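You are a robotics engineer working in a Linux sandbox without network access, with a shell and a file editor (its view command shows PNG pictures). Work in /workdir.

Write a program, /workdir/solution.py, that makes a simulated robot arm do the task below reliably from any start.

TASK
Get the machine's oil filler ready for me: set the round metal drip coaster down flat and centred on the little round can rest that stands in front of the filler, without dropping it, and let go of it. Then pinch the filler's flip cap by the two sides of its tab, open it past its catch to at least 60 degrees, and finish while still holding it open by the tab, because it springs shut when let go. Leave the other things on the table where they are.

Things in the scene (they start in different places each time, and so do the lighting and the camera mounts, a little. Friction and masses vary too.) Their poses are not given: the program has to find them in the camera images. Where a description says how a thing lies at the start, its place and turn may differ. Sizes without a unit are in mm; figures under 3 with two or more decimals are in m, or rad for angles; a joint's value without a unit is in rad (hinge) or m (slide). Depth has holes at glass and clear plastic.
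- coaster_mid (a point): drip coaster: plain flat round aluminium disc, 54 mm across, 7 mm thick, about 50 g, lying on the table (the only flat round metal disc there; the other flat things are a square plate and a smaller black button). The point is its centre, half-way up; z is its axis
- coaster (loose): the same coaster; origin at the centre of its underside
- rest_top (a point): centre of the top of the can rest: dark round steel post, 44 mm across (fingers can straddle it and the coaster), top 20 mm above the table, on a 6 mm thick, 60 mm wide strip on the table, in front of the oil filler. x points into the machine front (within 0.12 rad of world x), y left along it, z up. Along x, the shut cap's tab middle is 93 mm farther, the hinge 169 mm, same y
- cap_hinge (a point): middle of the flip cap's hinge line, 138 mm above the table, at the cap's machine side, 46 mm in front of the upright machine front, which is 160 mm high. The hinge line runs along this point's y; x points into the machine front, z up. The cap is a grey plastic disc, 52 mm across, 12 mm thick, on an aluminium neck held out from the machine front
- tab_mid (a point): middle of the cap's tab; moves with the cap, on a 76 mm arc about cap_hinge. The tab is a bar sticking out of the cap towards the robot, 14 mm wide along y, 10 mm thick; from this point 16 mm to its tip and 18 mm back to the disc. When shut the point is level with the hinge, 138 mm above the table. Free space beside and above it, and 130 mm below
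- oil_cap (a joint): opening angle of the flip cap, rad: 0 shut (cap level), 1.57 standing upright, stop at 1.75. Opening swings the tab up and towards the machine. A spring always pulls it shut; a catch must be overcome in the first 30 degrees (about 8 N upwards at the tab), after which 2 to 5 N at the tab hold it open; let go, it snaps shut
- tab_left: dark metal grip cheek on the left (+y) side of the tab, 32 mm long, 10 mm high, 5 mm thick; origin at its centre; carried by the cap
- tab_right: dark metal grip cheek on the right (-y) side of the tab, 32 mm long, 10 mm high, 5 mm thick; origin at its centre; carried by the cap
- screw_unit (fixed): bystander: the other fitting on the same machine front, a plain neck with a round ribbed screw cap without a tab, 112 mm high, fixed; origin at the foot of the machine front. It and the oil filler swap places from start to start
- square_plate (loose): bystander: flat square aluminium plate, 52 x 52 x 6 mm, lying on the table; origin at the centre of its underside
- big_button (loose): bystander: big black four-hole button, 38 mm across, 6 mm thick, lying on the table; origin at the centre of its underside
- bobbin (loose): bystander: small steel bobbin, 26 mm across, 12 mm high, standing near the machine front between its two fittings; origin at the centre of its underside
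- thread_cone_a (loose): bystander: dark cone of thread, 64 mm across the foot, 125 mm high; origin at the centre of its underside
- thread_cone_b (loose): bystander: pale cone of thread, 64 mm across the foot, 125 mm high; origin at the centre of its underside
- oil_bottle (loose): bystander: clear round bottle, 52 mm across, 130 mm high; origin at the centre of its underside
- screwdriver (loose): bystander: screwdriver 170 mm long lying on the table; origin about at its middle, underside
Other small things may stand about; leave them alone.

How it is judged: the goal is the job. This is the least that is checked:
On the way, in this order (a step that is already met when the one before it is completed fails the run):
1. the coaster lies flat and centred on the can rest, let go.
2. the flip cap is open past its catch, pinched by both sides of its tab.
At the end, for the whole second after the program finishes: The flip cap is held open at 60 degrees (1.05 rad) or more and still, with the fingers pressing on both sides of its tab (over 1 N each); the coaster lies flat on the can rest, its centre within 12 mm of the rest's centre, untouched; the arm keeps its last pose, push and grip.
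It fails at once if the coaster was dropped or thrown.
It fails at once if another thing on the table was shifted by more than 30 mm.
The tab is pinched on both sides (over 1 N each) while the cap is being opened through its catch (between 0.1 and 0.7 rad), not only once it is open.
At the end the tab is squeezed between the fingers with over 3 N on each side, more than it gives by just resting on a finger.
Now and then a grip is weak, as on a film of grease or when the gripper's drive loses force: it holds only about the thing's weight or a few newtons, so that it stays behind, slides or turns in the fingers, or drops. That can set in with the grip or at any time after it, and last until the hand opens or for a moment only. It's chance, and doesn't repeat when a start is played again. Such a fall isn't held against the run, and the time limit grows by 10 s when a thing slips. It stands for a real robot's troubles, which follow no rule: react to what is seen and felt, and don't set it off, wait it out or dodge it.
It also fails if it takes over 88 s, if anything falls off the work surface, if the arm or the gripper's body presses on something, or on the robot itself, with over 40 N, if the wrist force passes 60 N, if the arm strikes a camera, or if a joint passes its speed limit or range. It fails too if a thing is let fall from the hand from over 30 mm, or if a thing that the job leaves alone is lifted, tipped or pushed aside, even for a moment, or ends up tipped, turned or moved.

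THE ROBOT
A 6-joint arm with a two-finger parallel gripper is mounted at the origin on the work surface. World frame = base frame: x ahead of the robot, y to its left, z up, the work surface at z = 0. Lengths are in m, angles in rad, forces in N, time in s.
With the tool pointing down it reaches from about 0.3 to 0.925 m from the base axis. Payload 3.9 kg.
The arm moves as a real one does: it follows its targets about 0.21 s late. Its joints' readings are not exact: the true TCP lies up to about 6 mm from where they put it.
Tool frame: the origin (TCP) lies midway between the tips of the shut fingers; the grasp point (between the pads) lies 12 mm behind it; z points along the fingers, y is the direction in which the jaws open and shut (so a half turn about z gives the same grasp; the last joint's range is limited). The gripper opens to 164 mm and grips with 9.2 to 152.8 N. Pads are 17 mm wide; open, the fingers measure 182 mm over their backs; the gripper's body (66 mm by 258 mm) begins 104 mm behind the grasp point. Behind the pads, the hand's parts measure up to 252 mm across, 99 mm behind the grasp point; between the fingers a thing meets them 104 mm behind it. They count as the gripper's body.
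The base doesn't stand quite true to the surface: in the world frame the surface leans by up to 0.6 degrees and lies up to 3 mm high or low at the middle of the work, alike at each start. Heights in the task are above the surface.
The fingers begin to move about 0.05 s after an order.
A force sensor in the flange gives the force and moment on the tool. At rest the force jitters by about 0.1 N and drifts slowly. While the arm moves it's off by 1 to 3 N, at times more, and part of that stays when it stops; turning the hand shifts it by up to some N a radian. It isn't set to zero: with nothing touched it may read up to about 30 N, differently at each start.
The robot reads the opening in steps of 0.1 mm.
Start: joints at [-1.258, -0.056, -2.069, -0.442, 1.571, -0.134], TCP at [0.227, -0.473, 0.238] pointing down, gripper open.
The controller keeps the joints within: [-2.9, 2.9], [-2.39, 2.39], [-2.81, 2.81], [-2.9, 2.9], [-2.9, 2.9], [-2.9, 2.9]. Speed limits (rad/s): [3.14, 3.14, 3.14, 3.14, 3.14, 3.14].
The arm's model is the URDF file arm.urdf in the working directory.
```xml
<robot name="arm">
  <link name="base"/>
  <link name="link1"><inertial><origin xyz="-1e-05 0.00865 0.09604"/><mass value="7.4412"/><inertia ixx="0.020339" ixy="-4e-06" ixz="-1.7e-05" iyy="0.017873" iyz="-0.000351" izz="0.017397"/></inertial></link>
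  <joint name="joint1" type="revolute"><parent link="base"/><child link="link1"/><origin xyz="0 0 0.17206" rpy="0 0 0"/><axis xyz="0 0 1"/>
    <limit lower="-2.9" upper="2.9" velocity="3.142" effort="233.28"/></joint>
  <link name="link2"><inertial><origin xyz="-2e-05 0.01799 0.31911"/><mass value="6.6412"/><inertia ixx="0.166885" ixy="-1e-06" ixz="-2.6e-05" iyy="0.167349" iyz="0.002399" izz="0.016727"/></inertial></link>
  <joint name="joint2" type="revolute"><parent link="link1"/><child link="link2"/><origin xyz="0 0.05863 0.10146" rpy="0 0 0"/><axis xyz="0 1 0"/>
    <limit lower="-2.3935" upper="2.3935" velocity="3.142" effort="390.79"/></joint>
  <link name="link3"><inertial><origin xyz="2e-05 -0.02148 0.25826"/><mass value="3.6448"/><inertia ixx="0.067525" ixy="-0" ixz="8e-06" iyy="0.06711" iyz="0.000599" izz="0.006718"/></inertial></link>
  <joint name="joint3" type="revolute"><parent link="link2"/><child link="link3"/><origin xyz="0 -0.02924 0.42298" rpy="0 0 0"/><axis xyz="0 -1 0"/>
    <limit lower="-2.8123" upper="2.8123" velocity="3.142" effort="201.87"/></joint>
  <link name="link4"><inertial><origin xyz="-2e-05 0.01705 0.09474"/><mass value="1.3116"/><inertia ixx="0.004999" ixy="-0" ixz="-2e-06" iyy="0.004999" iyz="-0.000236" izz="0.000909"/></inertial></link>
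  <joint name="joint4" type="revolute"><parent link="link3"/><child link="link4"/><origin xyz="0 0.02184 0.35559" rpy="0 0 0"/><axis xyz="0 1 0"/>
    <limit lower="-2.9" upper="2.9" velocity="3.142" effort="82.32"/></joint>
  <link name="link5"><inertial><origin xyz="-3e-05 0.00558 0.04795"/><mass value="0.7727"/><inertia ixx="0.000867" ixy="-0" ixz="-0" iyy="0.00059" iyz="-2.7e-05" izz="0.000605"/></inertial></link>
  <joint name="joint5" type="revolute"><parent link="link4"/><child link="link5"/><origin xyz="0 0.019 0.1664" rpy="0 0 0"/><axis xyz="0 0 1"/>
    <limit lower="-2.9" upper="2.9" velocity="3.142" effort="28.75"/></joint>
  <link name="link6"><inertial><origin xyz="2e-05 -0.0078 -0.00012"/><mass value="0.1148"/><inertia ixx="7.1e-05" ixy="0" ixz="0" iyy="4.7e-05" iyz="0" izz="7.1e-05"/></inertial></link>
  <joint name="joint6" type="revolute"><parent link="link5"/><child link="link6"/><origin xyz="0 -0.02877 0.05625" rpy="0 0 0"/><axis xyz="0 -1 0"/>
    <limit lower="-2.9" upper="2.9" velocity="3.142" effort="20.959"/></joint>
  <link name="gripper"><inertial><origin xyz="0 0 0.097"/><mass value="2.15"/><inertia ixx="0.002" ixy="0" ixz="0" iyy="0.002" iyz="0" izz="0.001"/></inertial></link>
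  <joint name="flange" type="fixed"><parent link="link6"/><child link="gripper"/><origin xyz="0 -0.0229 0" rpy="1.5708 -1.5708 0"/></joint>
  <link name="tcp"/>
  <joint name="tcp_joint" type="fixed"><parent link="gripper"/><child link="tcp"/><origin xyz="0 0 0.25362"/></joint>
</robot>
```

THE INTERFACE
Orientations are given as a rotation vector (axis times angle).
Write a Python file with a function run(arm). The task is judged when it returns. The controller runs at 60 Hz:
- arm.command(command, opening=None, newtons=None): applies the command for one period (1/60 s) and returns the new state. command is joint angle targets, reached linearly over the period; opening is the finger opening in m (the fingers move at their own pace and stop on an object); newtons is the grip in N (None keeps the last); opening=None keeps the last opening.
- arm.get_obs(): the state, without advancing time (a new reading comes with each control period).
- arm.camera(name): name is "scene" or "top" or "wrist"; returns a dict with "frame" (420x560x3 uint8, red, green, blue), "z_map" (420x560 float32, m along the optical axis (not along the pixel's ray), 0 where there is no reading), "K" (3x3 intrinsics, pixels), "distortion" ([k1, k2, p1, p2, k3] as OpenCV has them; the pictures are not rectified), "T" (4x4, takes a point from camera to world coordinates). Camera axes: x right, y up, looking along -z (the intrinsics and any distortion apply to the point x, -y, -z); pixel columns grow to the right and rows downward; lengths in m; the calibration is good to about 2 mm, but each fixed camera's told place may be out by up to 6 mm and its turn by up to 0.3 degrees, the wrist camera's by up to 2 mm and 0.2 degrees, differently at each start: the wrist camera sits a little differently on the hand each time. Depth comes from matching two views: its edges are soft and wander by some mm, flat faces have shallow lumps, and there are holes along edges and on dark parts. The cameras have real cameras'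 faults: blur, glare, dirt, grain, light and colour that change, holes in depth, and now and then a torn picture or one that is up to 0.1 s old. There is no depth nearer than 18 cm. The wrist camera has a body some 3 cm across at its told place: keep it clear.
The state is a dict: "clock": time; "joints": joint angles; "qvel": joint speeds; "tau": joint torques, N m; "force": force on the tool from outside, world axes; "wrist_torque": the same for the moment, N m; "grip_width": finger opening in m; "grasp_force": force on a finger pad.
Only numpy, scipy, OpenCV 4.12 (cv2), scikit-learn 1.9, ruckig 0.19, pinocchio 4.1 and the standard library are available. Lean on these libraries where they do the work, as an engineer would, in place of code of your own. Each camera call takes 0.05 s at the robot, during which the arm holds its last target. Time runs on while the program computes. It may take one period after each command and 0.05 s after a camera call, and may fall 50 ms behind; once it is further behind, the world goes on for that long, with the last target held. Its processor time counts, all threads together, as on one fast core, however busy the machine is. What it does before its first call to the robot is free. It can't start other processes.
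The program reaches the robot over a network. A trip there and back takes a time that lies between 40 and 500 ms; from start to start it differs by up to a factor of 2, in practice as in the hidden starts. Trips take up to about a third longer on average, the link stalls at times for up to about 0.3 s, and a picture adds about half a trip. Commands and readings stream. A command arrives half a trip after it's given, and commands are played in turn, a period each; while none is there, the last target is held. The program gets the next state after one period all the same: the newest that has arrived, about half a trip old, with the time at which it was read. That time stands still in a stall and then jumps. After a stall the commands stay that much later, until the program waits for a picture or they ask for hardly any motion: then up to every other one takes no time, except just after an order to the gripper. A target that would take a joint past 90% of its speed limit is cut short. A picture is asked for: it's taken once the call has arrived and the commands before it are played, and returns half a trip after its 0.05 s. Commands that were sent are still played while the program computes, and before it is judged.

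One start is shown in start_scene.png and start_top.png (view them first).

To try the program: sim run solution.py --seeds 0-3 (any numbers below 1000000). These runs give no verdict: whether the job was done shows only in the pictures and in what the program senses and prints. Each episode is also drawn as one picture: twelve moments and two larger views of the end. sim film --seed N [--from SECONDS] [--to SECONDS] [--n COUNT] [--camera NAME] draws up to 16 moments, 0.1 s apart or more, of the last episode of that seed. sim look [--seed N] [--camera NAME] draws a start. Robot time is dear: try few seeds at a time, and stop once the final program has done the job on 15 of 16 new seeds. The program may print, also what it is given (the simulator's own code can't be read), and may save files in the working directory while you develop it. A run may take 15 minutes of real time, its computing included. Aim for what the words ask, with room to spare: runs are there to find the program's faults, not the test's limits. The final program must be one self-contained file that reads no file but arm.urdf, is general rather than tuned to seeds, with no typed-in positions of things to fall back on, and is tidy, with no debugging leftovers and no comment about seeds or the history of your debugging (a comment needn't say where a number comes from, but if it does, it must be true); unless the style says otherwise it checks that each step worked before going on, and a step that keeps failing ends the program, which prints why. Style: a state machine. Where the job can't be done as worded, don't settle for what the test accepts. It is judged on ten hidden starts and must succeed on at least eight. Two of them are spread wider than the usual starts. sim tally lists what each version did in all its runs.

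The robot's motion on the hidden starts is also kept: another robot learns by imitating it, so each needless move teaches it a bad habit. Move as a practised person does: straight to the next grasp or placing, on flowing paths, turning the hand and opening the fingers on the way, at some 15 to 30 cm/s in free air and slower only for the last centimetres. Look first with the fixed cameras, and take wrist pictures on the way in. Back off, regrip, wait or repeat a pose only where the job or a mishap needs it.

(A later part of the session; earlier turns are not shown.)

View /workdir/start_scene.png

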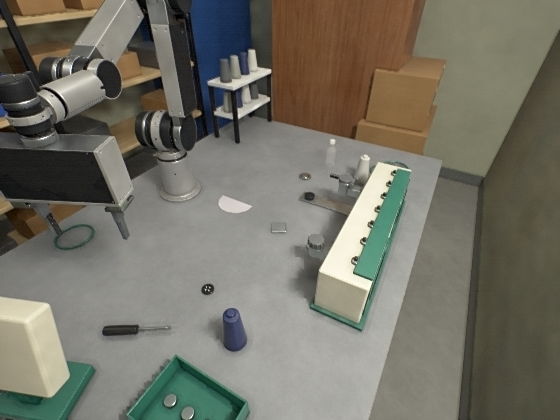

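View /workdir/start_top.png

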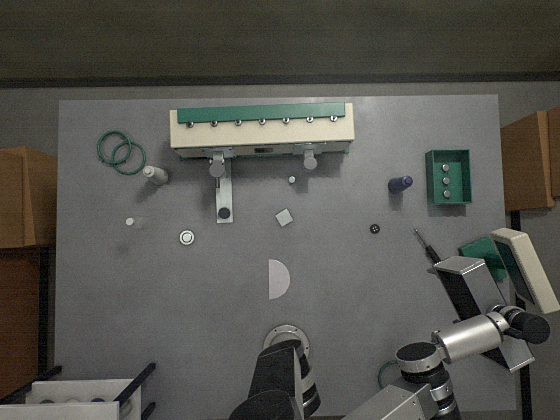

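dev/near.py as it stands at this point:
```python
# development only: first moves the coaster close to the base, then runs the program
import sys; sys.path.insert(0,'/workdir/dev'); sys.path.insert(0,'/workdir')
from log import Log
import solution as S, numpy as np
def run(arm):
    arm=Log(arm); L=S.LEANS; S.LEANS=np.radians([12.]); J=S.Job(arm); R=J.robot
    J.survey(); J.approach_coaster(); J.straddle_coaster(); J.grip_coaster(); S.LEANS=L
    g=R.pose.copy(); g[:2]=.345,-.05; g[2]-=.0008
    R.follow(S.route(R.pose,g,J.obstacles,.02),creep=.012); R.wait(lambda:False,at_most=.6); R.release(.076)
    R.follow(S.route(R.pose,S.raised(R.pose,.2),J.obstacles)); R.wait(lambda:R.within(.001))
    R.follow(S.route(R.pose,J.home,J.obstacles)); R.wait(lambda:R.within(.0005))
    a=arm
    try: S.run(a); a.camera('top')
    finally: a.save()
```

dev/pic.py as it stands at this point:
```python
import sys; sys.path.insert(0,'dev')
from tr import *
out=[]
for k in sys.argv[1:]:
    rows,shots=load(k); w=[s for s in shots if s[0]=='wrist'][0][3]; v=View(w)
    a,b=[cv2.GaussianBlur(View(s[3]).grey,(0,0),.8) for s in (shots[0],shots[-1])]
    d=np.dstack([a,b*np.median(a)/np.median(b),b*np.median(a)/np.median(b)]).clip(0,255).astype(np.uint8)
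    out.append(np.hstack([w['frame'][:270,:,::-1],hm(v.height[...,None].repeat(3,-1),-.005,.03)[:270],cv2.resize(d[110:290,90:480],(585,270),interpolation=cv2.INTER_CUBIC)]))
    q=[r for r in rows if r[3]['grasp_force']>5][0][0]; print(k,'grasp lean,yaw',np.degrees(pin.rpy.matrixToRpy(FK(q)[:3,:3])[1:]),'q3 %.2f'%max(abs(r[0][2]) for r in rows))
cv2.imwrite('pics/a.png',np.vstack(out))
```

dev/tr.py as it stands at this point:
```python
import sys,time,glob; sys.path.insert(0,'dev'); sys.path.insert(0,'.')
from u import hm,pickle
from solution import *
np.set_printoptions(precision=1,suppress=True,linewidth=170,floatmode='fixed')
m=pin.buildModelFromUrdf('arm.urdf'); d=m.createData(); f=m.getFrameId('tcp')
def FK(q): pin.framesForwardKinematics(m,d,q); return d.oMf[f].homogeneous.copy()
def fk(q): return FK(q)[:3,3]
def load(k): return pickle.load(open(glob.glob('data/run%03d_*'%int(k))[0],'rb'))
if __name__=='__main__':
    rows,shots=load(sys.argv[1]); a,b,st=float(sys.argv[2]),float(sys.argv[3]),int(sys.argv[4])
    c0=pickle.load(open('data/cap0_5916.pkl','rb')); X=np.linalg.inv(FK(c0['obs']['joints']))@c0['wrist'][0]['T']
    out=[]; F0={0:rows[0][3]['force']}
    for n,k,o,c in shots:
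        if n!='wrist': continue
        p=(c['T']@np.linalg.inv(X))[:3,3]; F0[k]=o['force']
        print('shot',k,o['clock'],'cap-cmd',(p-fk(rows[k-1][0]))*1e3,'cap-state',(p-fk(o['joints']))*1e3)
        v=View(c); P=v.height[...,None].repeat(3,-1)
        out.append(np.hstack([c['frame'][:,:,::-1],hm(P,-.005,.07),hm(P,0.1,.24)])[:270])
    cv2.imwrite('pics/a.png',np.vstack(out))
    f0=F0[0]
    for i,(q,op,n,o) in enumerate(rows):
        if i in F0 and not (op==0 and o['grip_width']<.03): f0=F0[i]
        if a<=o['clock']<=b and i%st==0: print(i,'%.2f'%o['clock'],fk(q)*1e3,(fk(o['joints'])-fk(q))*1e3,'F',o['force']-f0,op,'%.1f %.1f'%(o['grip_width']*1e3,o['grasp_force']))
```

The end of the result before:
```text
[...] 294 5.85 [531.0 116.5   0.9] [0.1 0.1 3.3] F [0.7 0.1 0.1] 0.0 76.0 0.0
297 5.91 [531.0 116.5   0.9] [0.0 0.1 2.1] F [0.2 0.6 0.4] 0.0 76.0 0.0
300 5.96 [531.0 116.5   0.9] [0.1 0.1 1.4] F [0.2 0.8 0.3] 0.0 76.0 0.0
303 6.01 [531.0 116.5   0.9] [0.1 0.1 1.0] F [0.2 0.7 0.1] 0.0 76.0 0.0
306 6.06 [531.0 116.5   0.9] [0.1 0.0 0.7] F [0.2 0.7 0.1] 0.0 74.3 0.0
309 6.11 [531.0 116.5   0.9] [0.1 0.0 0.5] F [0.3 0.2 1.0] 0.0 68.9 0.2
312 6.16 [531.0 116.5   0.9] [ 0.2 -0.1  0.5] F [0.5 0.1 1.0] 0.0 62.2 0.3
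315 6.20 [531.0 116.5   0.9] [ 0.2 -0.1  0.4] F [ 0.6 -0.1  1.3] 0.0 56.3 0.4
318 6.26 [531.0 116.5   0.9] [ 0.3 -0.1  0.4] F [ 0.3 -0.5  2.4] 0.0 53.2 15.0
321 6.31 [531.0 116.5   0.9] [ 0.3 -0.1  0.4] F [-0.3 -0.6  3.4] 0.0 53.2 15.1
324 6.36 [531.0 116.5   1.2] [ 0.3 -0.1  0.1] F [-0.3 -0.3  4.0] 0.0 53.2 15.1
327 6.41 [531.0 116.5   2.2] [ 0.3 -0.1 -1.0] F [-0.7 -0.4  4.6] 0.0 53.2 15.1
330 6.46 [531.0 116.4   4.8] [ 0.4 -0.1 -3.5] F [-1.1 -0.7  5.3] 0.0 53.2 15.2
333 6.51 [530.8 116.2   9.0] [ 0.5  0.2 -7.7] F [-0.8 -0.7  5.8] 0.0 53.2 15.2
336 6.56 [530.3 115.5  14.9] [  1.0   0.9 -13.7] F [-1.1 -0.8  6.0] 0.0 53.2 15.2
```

```bash
cd /workdir; sim run dev/near.py --seeds 7-7; python dev/pic.py 20;  python dev/tr.py 20 0 0 5 >/dev/null; python - <<'E'
import sys; sys.path.insert(0,'dev')
from tr import *
rows,_=load(20); g=[i for i,r in enumerate(rows) if r[3]['grasp_force']>5]; 
for i in [g[0]]+[b for a,b in zip(g,g[1:]) if b-a>20]: print(fk(rows[i][0])*1e3,np.degrees(pin.rpy.matrixToRpy(FK(rows[i][0])[:3,:3])[1:]),rows[i+6][3]['grip_width'])
E
cp $(ls -t pics/film_*_7.png | head -1) pics/b.png
```

View /workdir/pics/b.png

```text
seed 7: ran (37.18 s, 0.63 s of it while the program computed)
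  peaks (forces smoothed over 0.04 s; joint_speed as a share of its limit): {'wrist_N': 22.77, 'joint_speed': 0.45}
  printed:
    In carry_coaster: the coaster has slipped out of the fingers; going on with search.
    The coaster lies on the rest, 1.1 mm off centre.
    Done: holding the cap open at 77 degrees.
    saved data/run020_3156.pkl
seed 7 drawn, picture: /workdir/pics/film_45_7.png
1 run
20 grasp lean,yaw [ 12.0 -41.0] q3 2.73
[452.5 -96.9   3.8] [ 12.0 -41.0] 0.052894000000000004
[345.7 -51.3   2.0] [ 8.0 -3.3] 0.052894000000000004
[342.7 -51.3   2.3] [ 8.0 -3.3] 0.052788
[ 560.8 -205.9  129.4] [ 0.0 -3.3] 0.013886
```

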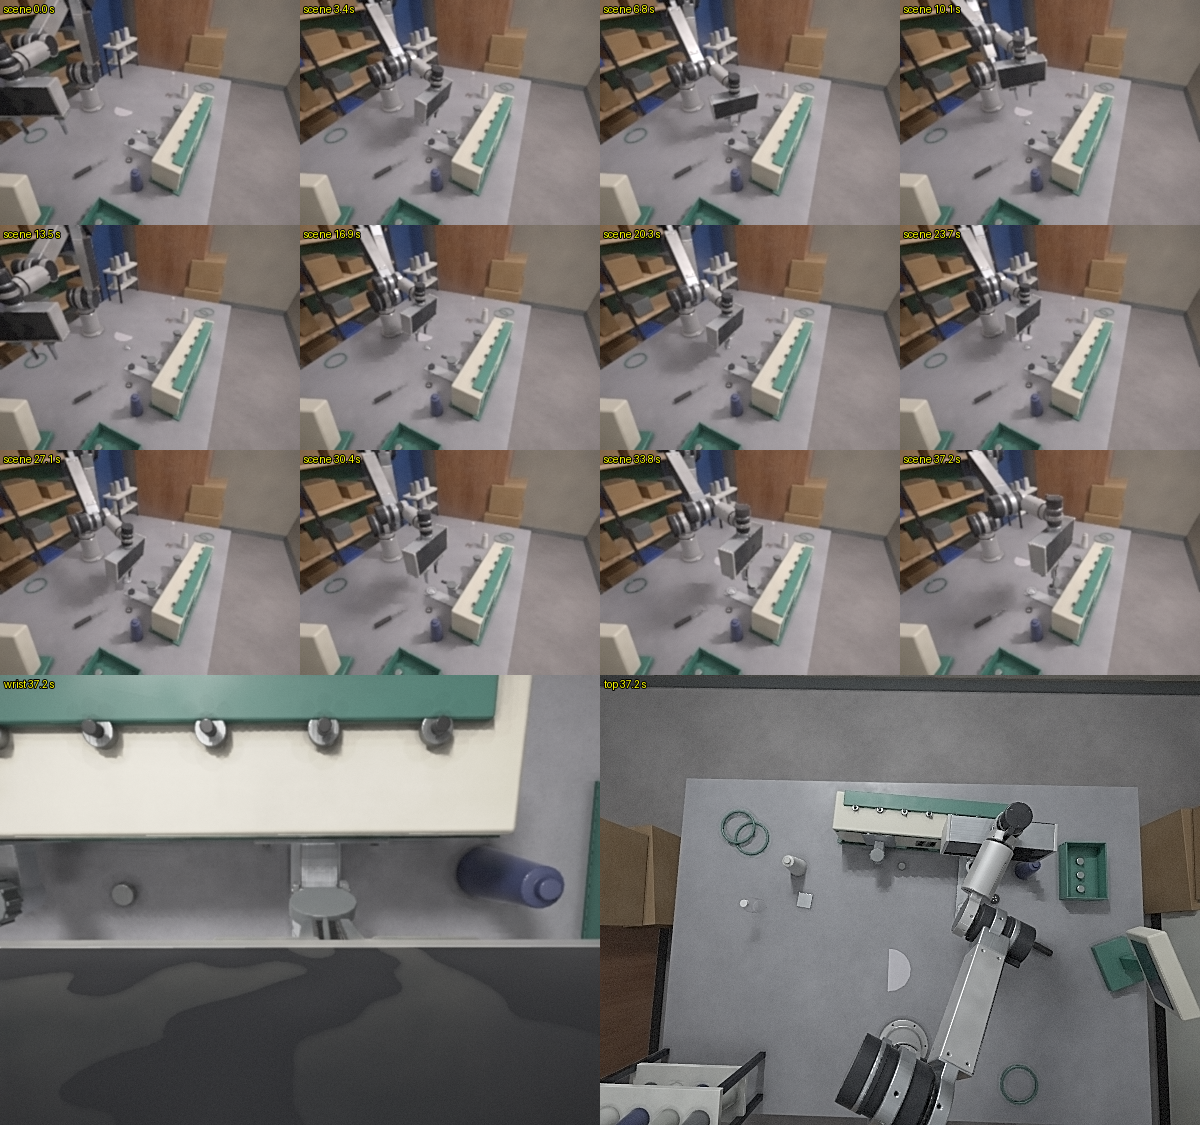

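```bash
cd /workdir; python - <<'E'
import sys,glob; sys.path.insert(0,'dev')
from tr import *
for k in range(1,21):
    rows,_=load(k); g=np.array([r[3]['grasp_force'] for r in rows]); w=np.array([r[3]['grip_width'] for r in rows]); t=np.array([r[3]['clock'] for r in rows]); op=[r[1] for r in rows]
    on=[i for i in range(1,len(g)) if g[i]>10 and g[max(0,i-25):i].max()<=10 and w[i]>.04]
    print(k,' | '.join('w%.1f g@.35s %.1f'%(w[i+3]*1e3,g[np.searchsorted(t,t[i]+.35)]) for i in on))
rows,_=load(20)
E
python dev/tr.py 20 18.8 20.6 3 | cut -c1-120| grep -v shot
```

```text
1 w53.0 g@.35s 15.0
2 w53.2 g@.35s 15.0
3 w53.3 g@.35s 15.0
4 w53.1 g@.35s 15.0
5 w53.2 g@.35s 15.0
6 w53.2 g@.35s 0.0 | w53.2 g@.35s 15.0
7 w52.9 g@.35s 3.9 | w52.9 g@.35s 15.0
8 w52.9 g@.35s 15.0 | w52.8 g@.35s 15.0
9 w53.2 g@.35s 1.9 | w53.2 g@.35s 15.0
10 w53.3 g@.35s 15.0 | w53.3 g@.35s 15.0
11 w53.1 g@.35s 15.0
12 w53.2 g@.35s 15.2
13 w53.3 g@.35s 15.2
14 w53.1 g@.35s 15.0
15 w52.9 g@.35s 15.0
16 w53.0 g@.35s 15.0
17 w53.2 g@.35s 15.0
18 w51.2 g@.35s 3.9 | w52.9 g@.35s 15.0
19 w52.8 g@.35s 3.3 | w53.0 g@.35s 15.0
20 w52.9 g@.35s 15.0 | w52.9 g@.35s 15.0 | w52.8 g@.35s 15.0
1005 18.83 [345.7 -51.3   2.0] [ 0.2 -0.2  1.1] F [0.8 0.6 0.5] 0.0 76.0 0.0
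1008 18.88 [345.7 -51.3   2.0] [ 0.2 -0.2  0.8] F [0.5 0.9 0.6] 0.0 76.0 0.0
1011 18.93 [345.7 -51.3   2.0] [ 0.2 -0.1  0.5] F [0.2 0.7 0.6] 0.0 74.9 0.0
1014 18.99 [345.7 -51.3   2.0] [ 0.1 -0.1  0.4] F [0.1 0.6 0.1] 0.0 68.9 0.0
1017 19.03 [345.7 -51.3   2.0] [ 0.1 -0.1  0.3] F [0.2 0.3 0.1] 0.0 63.4 0.0
1020 19.08 [345.7 -51.3   2.0] [ 0.1 -0.1  0.2] F [ 0.4  0.1 -0.0] 0.0 56.3 0.0
1023 19.14 [345.7 -51.3   2.0] [ 0.1 -0.1  0.2] F [-0.1  0.2  1.6] 0.0 52.9 15.0
1026 19.18 [345.7 -51.3   2.1] [ 0.2 -0.1  0.1] F [-0.0  0.4  2.2] 0.0 52.9 15.0
1029 19.23 [345.7 -51.3   2.8] [ 0.2 -0.1 -0.7] F [-0.4  0.5  2.8] 0.0 52.9 15.0
1032 19.28 [345.7 -51.4   4.8] [ 0.2 -0.0 -2.7] F [-0.4  0.7  3.4] 0.0 52.9 15.0
1035 19.33 [345.8 -51.4   8.4] [ 0.1  0.0 -6.3] F [-0.4  0.6  3.9] 0.0 52.9 15.0
1038 19.38 [345.9 -51.7  13.9] [ -0.1   0.3 -11.8] F [-0.6  0.6  4.4] 0.0 52.9 15.0
1041 19.43 [346.3 -52.3  21.0] [ -0.5   0.9 -18.9] F [-0.8  0.7  4.7] 0.0 52.9 15.0
1044 19.48 [347.2 -53.6  29.8] [ -1.3   2.2 -27.7] F [-0.9  0.7  5.0] 0.0 52.9 15.0
1047 19.54 [349.0 -56.3  39.9] [ -3.1   4.9 -37.8] F [-0.6  0.8  5.2] 0.0 52.9 15.0
1050 19.57 [352.5 -61.7  50.4] [ -6.7  10.3 -48.2] F [1.6 0.2 0.6] 0.0 52.9 15.0
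1053 19.63 [358.5 -70.8  58.0] [-13.5  19.7 -55.6] F [ 0.4  0.6 -1.2] 0.0 52.9 15.0
1056 19.68 [366.1 -82.3  60.0] [-21.8  31.4 -56.5] F [-0.3  1.0 -1.8] 0.0 52.9 15.0
1059 19.73 [373.8 -94.0  60.0] [-29.5  43.2 -54.1] F [ 0.7  0.9 -2.2] 0.0 52.9 15.0
1062 19.78 [ 381.5 -105.7   60.0] [-36.9  54.7 -50.5] F [ 0.1  0.6 -2.6] 0.0 52.9 15.0
1065 19.84 [ 389.1 -117.3   60.0] [-44.0  65.8 -44.6] F [-0.1  2.1 -2.3] 0.0 53.4 4.6
1068 19.87 [ 396.4 -128.4   60.0] [-50.8  76.5 -41.5] F [ 0.2  2.1 -1.9] 0.0 52.6 2.7
1071 19.93 [ 403.1 -138.5   60.0] [-55.2  84.0 -32.1] F [-0.8  2.5 -0.2] 0.0 33.0 0.0
1074 19.98 [ 408.8 -147.2   60.0] [-58.4  89.7 -25.9] F [-0.6  2.6 -0.0] 0.0 20.6 0.0
1077 20.03 [ 413.5 -154.4   60.0] [-58.3  90.4 -18.2] F [-0.3  2.2  0.8] 0.0 6.6 0.0
1080 20.09 [ 417.3 -160.1   60.0] [-56.0  87.4 -12.3] F [-1.0  3.0  1.7] 0.0 1.9 0.0
1083 20.13 [ 420.1 -164.4   60.0] [-53.8  84.4  -9.0] F [-1.0  3.3  1.9] 0.0 0.8 0.0
1086 20.18 [ 422.0 -167.3   60.0] [-50.2  79.4  -6.4] F [0.7 2.0 1.6] 0.0 0.4 0.0
1089 20.24 [ 422.9 -168.7   60.0] [-42.2  67.4  -3.6] F [-0.1  2.0  1.0] 0.0 0.4 0.0
1092 20.29 [ 423.3 -169.2   60.0] [-35.8  57.8  -2.3] F [-0.7  1.1  0.8] 0.0 0.4 0.0
1095 20.33 [ 423.3 -169.2   60.0] [-30.5  49.6  -1.6] F [-0.0  0.7  0.9] 0.0 0.4 0.0
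1098 20.38 [ 423.2 -169.2   60.1] [-24.5  40.2  -1.0] F [0.6 0.5 0.1] 0.076 0.4 0.0
1101 20.43 [ 422.8 -168.7   60.5] [-18.6  31.4  -1.0] F [ 0.7  0.3 -0.1] 0.076 0.4 0.0
1104 20.48 [ 421.6 -167.6   61.5] [-12.8  22.8  -1.9] F [ 0.2 -0.3  0.4] 0.076 0.4 0.0
1107 20.52 [ 419.5 -165.4   63.5] [-7.4 15.4 -3.8] F [ 0.3 -0.0 -0.1] 0.076 0.4 0.0
1110 20.59 [ 416.3 -162.1   66.5] [-0.1  5.4 -6.7] F [ 0.7 -0.2 -0.3] 0.076 0.4 0.0
```

```bash
cd /workdir; python - <<'E'
import re,ast
s=open('solution.py').read(); t=ast.parse(s)
names=[n.id for a in t.body if isinstance(a,ast.Assign) for x in a.targets for n in ast.walk(x) if isinstance(n,ast.Name)]+[n.name for n in ast.walk(t) if isinstance(n,ast.FunctionDef)]
print('unused:',[n for n in names if len(re.findall(r'\b'+n+r'\b',s))<2]); print('long:',[(i+1,len(l)) for i,l in enumerate(s.split('\n')) if len(l)>108])
E
sed -n 1,60p solution.py; sed -n '/^class Job/,$p' solution.py | sed -n 45,235p
```

```text
unused: []
long: []
"""Set the drip coaster on the can rest, then open the oil filler's flip cap and hold it.

The top camera gives the layout; a wrist picture before each grasp or placing gives the
last millimetres. A pose is (x, y, z, yaw, lean) of the TCP. The hand points down, and
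leans forward about its jaw axis only where the elbow or a tight spot calls for it. The
cap's tab swivels between the pads as they carry it along its arc.
Units are m, rad, N and s. A "height" is measured from the table, a "z" in the world.
"""
from collections import Counter, namedtuple

import cv2
import numpy as np
import pinocchio as pin
import ruckig
from scipy import ndimage
from scipy.interpolate import BSpline

cv2.setNumThreads(1)

# The things.
COASTER_RADIUS, COASTER_THICKNESS = 0.027, 0.007
REST_RADIUS, REST_HEIGHT = 0.022, 0.020
REST_TO_TAB, REST_TO_FRONT = 0.093, 0.215
TAB_LENGTH, TAB_WIDTH, TAB_TO_CAP, TAB_TO_HINGE = 0.032, 0.014, 0.044, 0.076
CAP_RADIUS, CAP_THICKNESS, CAP_TOP = 0.026, 0.012, 0.144
MACHINE_HEIGHT, BOTTLE_HEIGHT = 0.160, 0.130

# The robot.
DT = 1 / 60
PAD_CENTRE = 0.012                   # behind the TCP
BODY_HALF, BODY_ABOVE_TCP = (0.033, 0.129), 0.111
REACH = 0.28, 0.9                    # from the base axis
EASY_REACH = 0.37                    # paths bow outwards to keep about this far from the base
MAX_ELBOW = 2.73                     # planned poses fold the elbow no further than this
LEANS = np.radians(np.arange(-16, 21, 4))
MAX_TWIST = np.radians(95)           # of the hand on the arm; keeps its camera off the forearm
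TURN_ARM = 0.18                      # path length that a turn of one radian counts for
SPEED, CREEP_SPEED, ARC_SPEED = 0.28, 0.04, 0.06
ACCELERATION, JERK = 0.7, 5.0
CLEARANCE = 0.025

# The job.
COASTER_OPENING, COASTER_GRIP = 0.076, 15.0
TIP_GAP = 0.0012                     # fingertips above the coaster's underside
FULL_GRIP_WIDTH = 0.0524, 0.057      # any narrower, and the pads have only the coaster's edge
CARRY_HEIGHT = 0.06
CONVINCING = 0.7                     # a candidate's score that leaves little doubt
CENTRED, FLAT = 0.005, np.radians(4)
TAB_OPENING, TAB_GRIP = 0.036, 20.0
PINCH_RADIUS = TAB_TO_HINGE + 0.003
OPEN_ANGLE, OPEN_ENOUGH, NEARLY_SHUT = np.radians([78, 69, 17])
GIVE = 1e-4                          # m/s per N by which the hand yields to the tab
MAX_TRIES = 5

Candidate = namedtuple("Candidate", "score xy height")  # something that may be the coaster
Face = namedtuple("Face", "xy z height slope")  # of a flat top face, at its centre


class StepFailed(Exception):
    """A step did not work; `resume` is the state that tries to put it right."""

    def obstacles_around(self, xy):
        """The obstacles, less the low points that belong to a coaster lying at `xy`."""
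        far = np.linalg.norm(self.obstacles[:, :2] - xy, axis=1) > COASTER_RADIUS + 0.012
        return self.obstacles[far | (self.obstacles[:, 2] > 0.04)]

    def roomy_pose(self, xy, z, obstacles, preferred_yaw):
        """The grasp that leaves the hand room with the least turning and leaning, or None."""
        yaws = self.yaw + np.radians(np.arange(-150, 151, 7.5))
        yaws = yaws[abs(yaws - np.arctan2(xy[1], xy[0])) < MAX_TWIST]
        yaws, leans = (values.ravel() for values in np.meshgrid(yaws, LEANS))
        # A leaning pad dips at one corner: raise it, and take the coaster nearer to that corner.
        tip_z = z - COASTER_THICKNESS + TIP_GAP + self.depth_trim + 0.007 * abs(leans)
        back = np.clip(0.02 * leans, -0.004, 0.004)
        poses = np.c_[xy[0] - back * np.cos(yaws), xy[1] - back * np.sin(yaws), tip_z, yaws, leans]
        room = clearance(poses, obstacles[np.linalg.norm(obstacles[:, :2] - xy, axis=1) < 0.18])
        merit = np.minimum(room, CLEARANCE) + 2 * np.minimum(room, CLEARANCE / 2)
        merit -= 0.006 * abs(yaws - preferred_yaw) + 0.13 * abs(leans)
        order = [index for index in np.argsort(-merit) if room[index] > -0.003]
        return next(filter(self.robot.reaches_easily, poses[order]), None)

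    def plan_grasp(self, view, coaster):
        """Choose how to take the coaster as seen in a wrist view; a leaning one by its level rims."""
        yaw = self.robot.pose[3]
        if np.linalg.norm(coaster.slope) > 2 * FLAT:
            yaw = (np.arctan2(*coaster.slope[::-1]) + np.pi / 2) % np.pi - np.pi / 2
        self.obstacles = self.obstacles_around(coaster.xy)
        nearby = np.r_[self.obstacles, find_neighbours(view, coaster.xy)]
        self.grasp_pose = self.roomy_pose(coaster.xy, coaster.z, nearby, yaw)
        if self.grasp_pose is None:
            raise StepFailed("there is no room for the hand at the coaster", None)

    def coaster_lost(self):
        state = self.robot.state
        held = state["grasp_force"] > 0.05 and state["grip_width"] > 0.004
        if held:
            self.last_place = self.robot.actual_pose()
        return not held

    def check_coaster(self, otherwise):
        if self.coaster_lost():
            raise StepFailed("the coaster has slipped out of the fingers", otherwise)

    def is_placed(self, coaster):
        return np.linalg.norm(coaster.xy - self.rest) < CENTRED and np.linalg.norm(coaster.slope) < FLAT

    def survey(self):
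        view = self.robot.picture("top")
        filler = find_filler(view)
        if filler is None:
            raise StepFailed("the oil filler and its rest are not to be seen", self.survey)
        self.rest, self.yaw = filler
        self.obstacles = find_obstacles(view)
        self.candidates = find_coasters(view, self.rest)[:4]
        if not self.candidates:
            raise StepFailed("the coaster is not to be seen", self.survey)
        return self.approach_coaster

    def approach_coaster(self):
        """To a place just above the best candidate, to measure it and plan the grasp."""
        robot = self.robot
        score, xy, height = self.candidates.pop(0)
        obstacles = self.obstacles_around(xy)
        grasp = self.roomy_pose(xy, height, obstacles, self.yaw)
        if grasp is None:
            raise StepFailed("there is no room for the hand at the coaster", self.next_look())
        self.last_place = grasp
        robot.opening = COASTER_OPENING
        # From a little behind the coaster, the camera sees the table all round it.
        lookouts = [grasp + np.r_[-back * axes(grasp[3])[0], 0.073, 0, 0] for back in (0.03, 0.015, 0)]
        lookout = max(filter(robot.reaches_easily, lookouts), default=lookouts[-1],
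                      key=lambda pose: min(clearance(pose, obstacles)[0], CLEARANCE / 2))
        robot.follow(route(robot.pose, lookout, obstacles))
        view, coaster = self.look(lambda v: identify_coaster(v, xy, height))
        if coaster is None:
            raise StepFailed("what lies here does not look like the coaster",
                             self.search if score > CONVINCING else self.next_look())
        # The two cameras disagree by some mm; move what the top one saw to suit the hand's.
        self.rest = self.rest + coaster.xy - xy
        self.obstacles[:, :2] += coaster.xy - xy
        self.plan_grasp(view, coaster)
        return self.straddle_coaster

    def next_look(self):
        return self.approach_coaster if self.candidates else self.clear_the_view

    def straddle_coaster(self):
        robot = self.robot
        self.tare()
        self.last_place = self.grasp_pose
        path = route(robot.pose, self.grasp_pose, self.obstacles, drop=0.02)
        robot.follow(path, creep=0.01, stop_if=lambda: self.load()[2] > 12)
        if robot.pose[2] > self.grasp_pose[2] + 0.001:
            raise StepFailed("the fingers met something on the way down", self.search)
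        return self.grip_coaster

    def grip_coaster(self):
        robot = self.robot
        robot.close(COASTER_GRIP)
        if robot.state["grip_width"] < FULL_GRIP_WIDTH[0]:
            self.depth_trim = max(self.depth_trim - 0.0012, -0.002)
            raise StepFailed("the pads did not get a full hold of the coaster", self.search)
        if robot.state["grip_width"] > FULL_GRIP_WIDTH[1]:
            if self.load()[2] > 5:
                self.depth_trim += 0.001
            raise StepFailed("the fingers stuck before they reached the coaster", self.search)
        if not robot.firm():
            robot.release(COASTER_OPENING)
            raise StepFailed("the grip is weak", self.grip_coaster)
        self.candidates = []
        return self.carry_coaster

    def carry_coaster(self):
        """To a place just short of the rest, from where both it and the coaster can be seen."""
        robot, (ahead, left) = self.robot, axes(self.yaw)
        side = np.clip((robot.pose[:2] - self.rest) @ left, -0.03, 0.03)
        place = np.r_[self.rest - 0.05 * ahead + side * left, CARRY_HEIGHT, self.yaw]
        # Keeping the grasp's lean keeps the coaster level; what must change, the rest evens out.
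        leans = sorted(LEANS[LEANS > np.radians(-10)], key=lambda lean: abs(lean - self.grasp_pose[4]))
        lookouts = [np.r_[place, lean] for lean in leans]
        lookout = next(filter(robot.reaches_easily, lookouts), lookouts[0])
        was_firm = robot.firm()
        arrived = robot.follow(route(robot.pose, lookout, self.obstacles),
                               stop_if=lambda: self.coaster_lost() or (was_firm and not robot.firm()))
        if not arrived:
            robot.wait(lambda: self.coaster_lost() or robot.within(0.012))
        self.check_coaster(self.search)
        return self.lower_coaster if arrived else self.carry_coaster

    def touches_rest(self, newtons):
        self.check_coaster(self.back_off)
        return self.load()[2] > newtons

    def lower_coaster(self):
        """Bring the coaster, as it is seen to sit in the hand, down onto the rest."""
        robot = self.robot
        view, rest = self.look(lambda v: fit_disc(v, REST_RADIUS, self.rest, REST_HEIGHT, reach=0.035))
        self.check_coaster(self.search)
        if rest is None:
            raise StepFailed("the rest is not to be seen", self.lower_coaster)
        self.rest = rest.xy
        self.tare()
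        tcp = robot.actual_pose()[:3]
        top = tcp + [0, 0, COASTER_THICKNESS - TIP_GAP]
        held = fit_disc(view, COASTER_RADIUS, top[:2], top[2] - view.table_z(top[:2]),
                        reach=0.008, least_seen=0.25)
        if held is not None:
            top = np.r_[held.xy, held.z]
        goal = np.r_[tcp + np.r_[rest.xy, rest.z + COASTER_THICKNESS] - top, robot.pose[3:]]
        path = curve(robot.pose, lifted(goal, 0.03), lifted(goal, 0.012), goal)
        robot.follow(path, creep=0.008, stop_if=lambda: self.touches_rest(10))
        robot.wait(lambda: self.touches_rest(10) or robot.within(0.003))
        return self.set_down

    def set_down(self):
        """Let go once the rest is felt to carry the coaster, inching down until it does."""
        robot = self.robot
        for _ in range(8):
            robot.wait(lambda: self.touches_rest(2) or robot.actual_pose()[2] < robot.pose[2] + 4e-4)
            if self.touches_rest(2) or not robot.firm():
                robot.release(COASTER_OPENING)
                return self.inspect
            robot.follow(curve(robot.pose, lifted(robot.pose, -0.001)))
        raise StepFailed("the rest is not felt under the coaster", self.carry_coaster)

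    def back_off(self):
        """Lift the empty fingers at once, before they come down on the fallen coaster."""
        robot = self.robot
        robot.opening = COASTER_OPENING
        for pose in np.linspace(robot.pose, lifted(robot.pose, 0.024), 7)[1:]:
            robot.send(pose)
        return self.search

    def search(self):
        """Find the coaster again after a mishap, from above the place where it was lost."""
        robot, lost = self.robot, self.last_place
        robot.opening = COASTER_OPENING
        if robot.state["grasp_force"] > 0.05:
            robot.release(COASTER_OPENING)
        lookout = np.r_[lost[:2] - 0.04 * axes(lost[3])[0], 0.17, lost[3:]]
        robot.follow(route(robot.pose, lookout, self.obstacles))

        def measure(view):
            guesses = [(c.xy, c.height) for c in find_coasters(view, self.rest)[:4]]
            guesses += [(lost[:2], COASTER_THICKNESS), (self.rest, REST_HEIGHT + COASTER_THICKNESS)]
            return next(filter(None, (identify_coaster(view, *guess) for guess in guesses)), None)

        view, coaster = self.look(measure)
        if coaster is None:
            raise StepFailed("the coaster is not near the hand", self.next_look())
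        if self.is_placed(coaster):
```

```bash
cd /workdir; python - <<'E'
s=open('solution.py').read()
def rep(a,b,n=1):
    global s
    assert s.count(a)==n,(a,s.count(a))
    s=s.replace(a,b)
rep("leans forward about its jaw axis only where the elbow or a tight spot calls for it. The\n","leans about its jaw axis only where the elbow or a tight spot calls for it. The flip\n")
rep("LEANS = np.radians(np.arange(-16, 21, 4))\n","GRASP_LEANS = np.radians(np.arange(-16, 21, 4))  # positive: wrist forward of the fingers\nPLACE_LEANS = np.radians(np.arange(-8, 13, 4))   # these keep the rest in sight and clear the tab\n")
rep("np.meshgrid(yaws, LEANS)","np.meshgrid(yaws, GRASP_LEANS)")
rep("sorted(LEANS[LEANS > np.radians(-10)],","sorted(PLACE_LEANS,")
rep("FULL_GRIP_WIDTH = 0.0524, 0.057      #","FULL_GRIP_WIDTH = 0.052, 0.057       #")
open('solution.py','w').write(s)
E
sim run solution.py --seeds 200-203
```

```text
seed 200: ran (17.41 s, 0.22 s of it while the program computed)
  peaks (forces smoothed over 0.04 s; joint_speed as a share of its limit): {'wrist_N': 14.53, 'joint_speed': 0.26}
  printed:
    The coaster lies on the rest, 1.0 mm off centre.
    Done: holding the cap open at 78 degrees.
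seed 201: ran (16.97 s, 0.21 s of it while the program computed)
  peaks (forces smoothed over 0.04 s; joint_speed as a share of its limit): {'wrist_N': 14.99, 'joint_speed': 0.25}
  printed:
    The coaster lies on the rest, 0.7 mm off centre.
    Done: holding the cap open at 78 degrees.
seed 202: ran (16.87 s, 0.2 s of it while the program computed)
  peaks (forces smoothed over 0.04 s; joint_speed as a share of its limit): {'wrist_N': 21.76, 'joint_speed': 0.26}
  printed:
    The coaster lies on the rest, 1.5 mm off centre.
    Done: holding the cap open at 76 degrees.
seed 203: ran (17.47 s, 0.22 s of it while the program computed)
  peaks (forces smoothed over 0.04 s; joint_speed as a share of its limit): {'wrist_N': 32.3, 'joint_speed': 0.29}
  printed:
    The coaster lies on the rest, 2.1 mm off centre.
    Done: holding the cap open at 78 degrees.
seed 200 drawn, picture: /workdir/pics/film_49_200.png
seed 201 drawn, picture: /workdir/pics/film_49_201.png
seed 202 drawn, picture: /workdir/pics/film_49_202.png
seed 203 drawn, picture: /workdir/pics/film_49_203.png
4 run
```

View /workdir/pics/film_49_203.png

```bash
cd /workdir; sim film --seed 203 --from 3 --to 17 --n 16 --camera wrist; cp $(ls -t pics/part_*_203.png | head -1) pics/b.png
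```

View /workdir/pics/b.png

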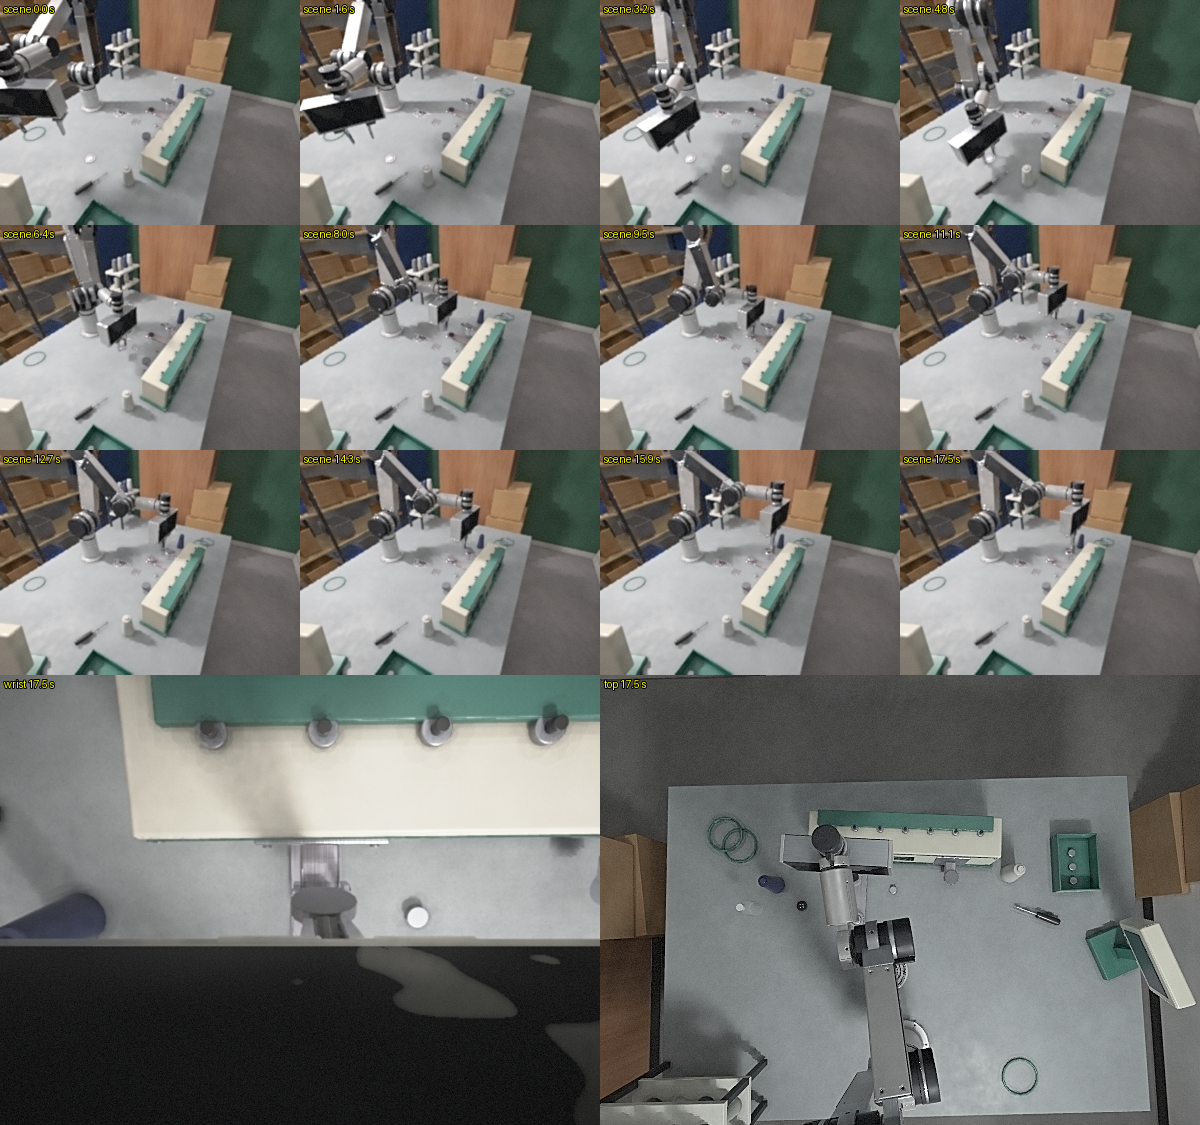

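```text
picture: /workdir/pics/part_1_203.png
```

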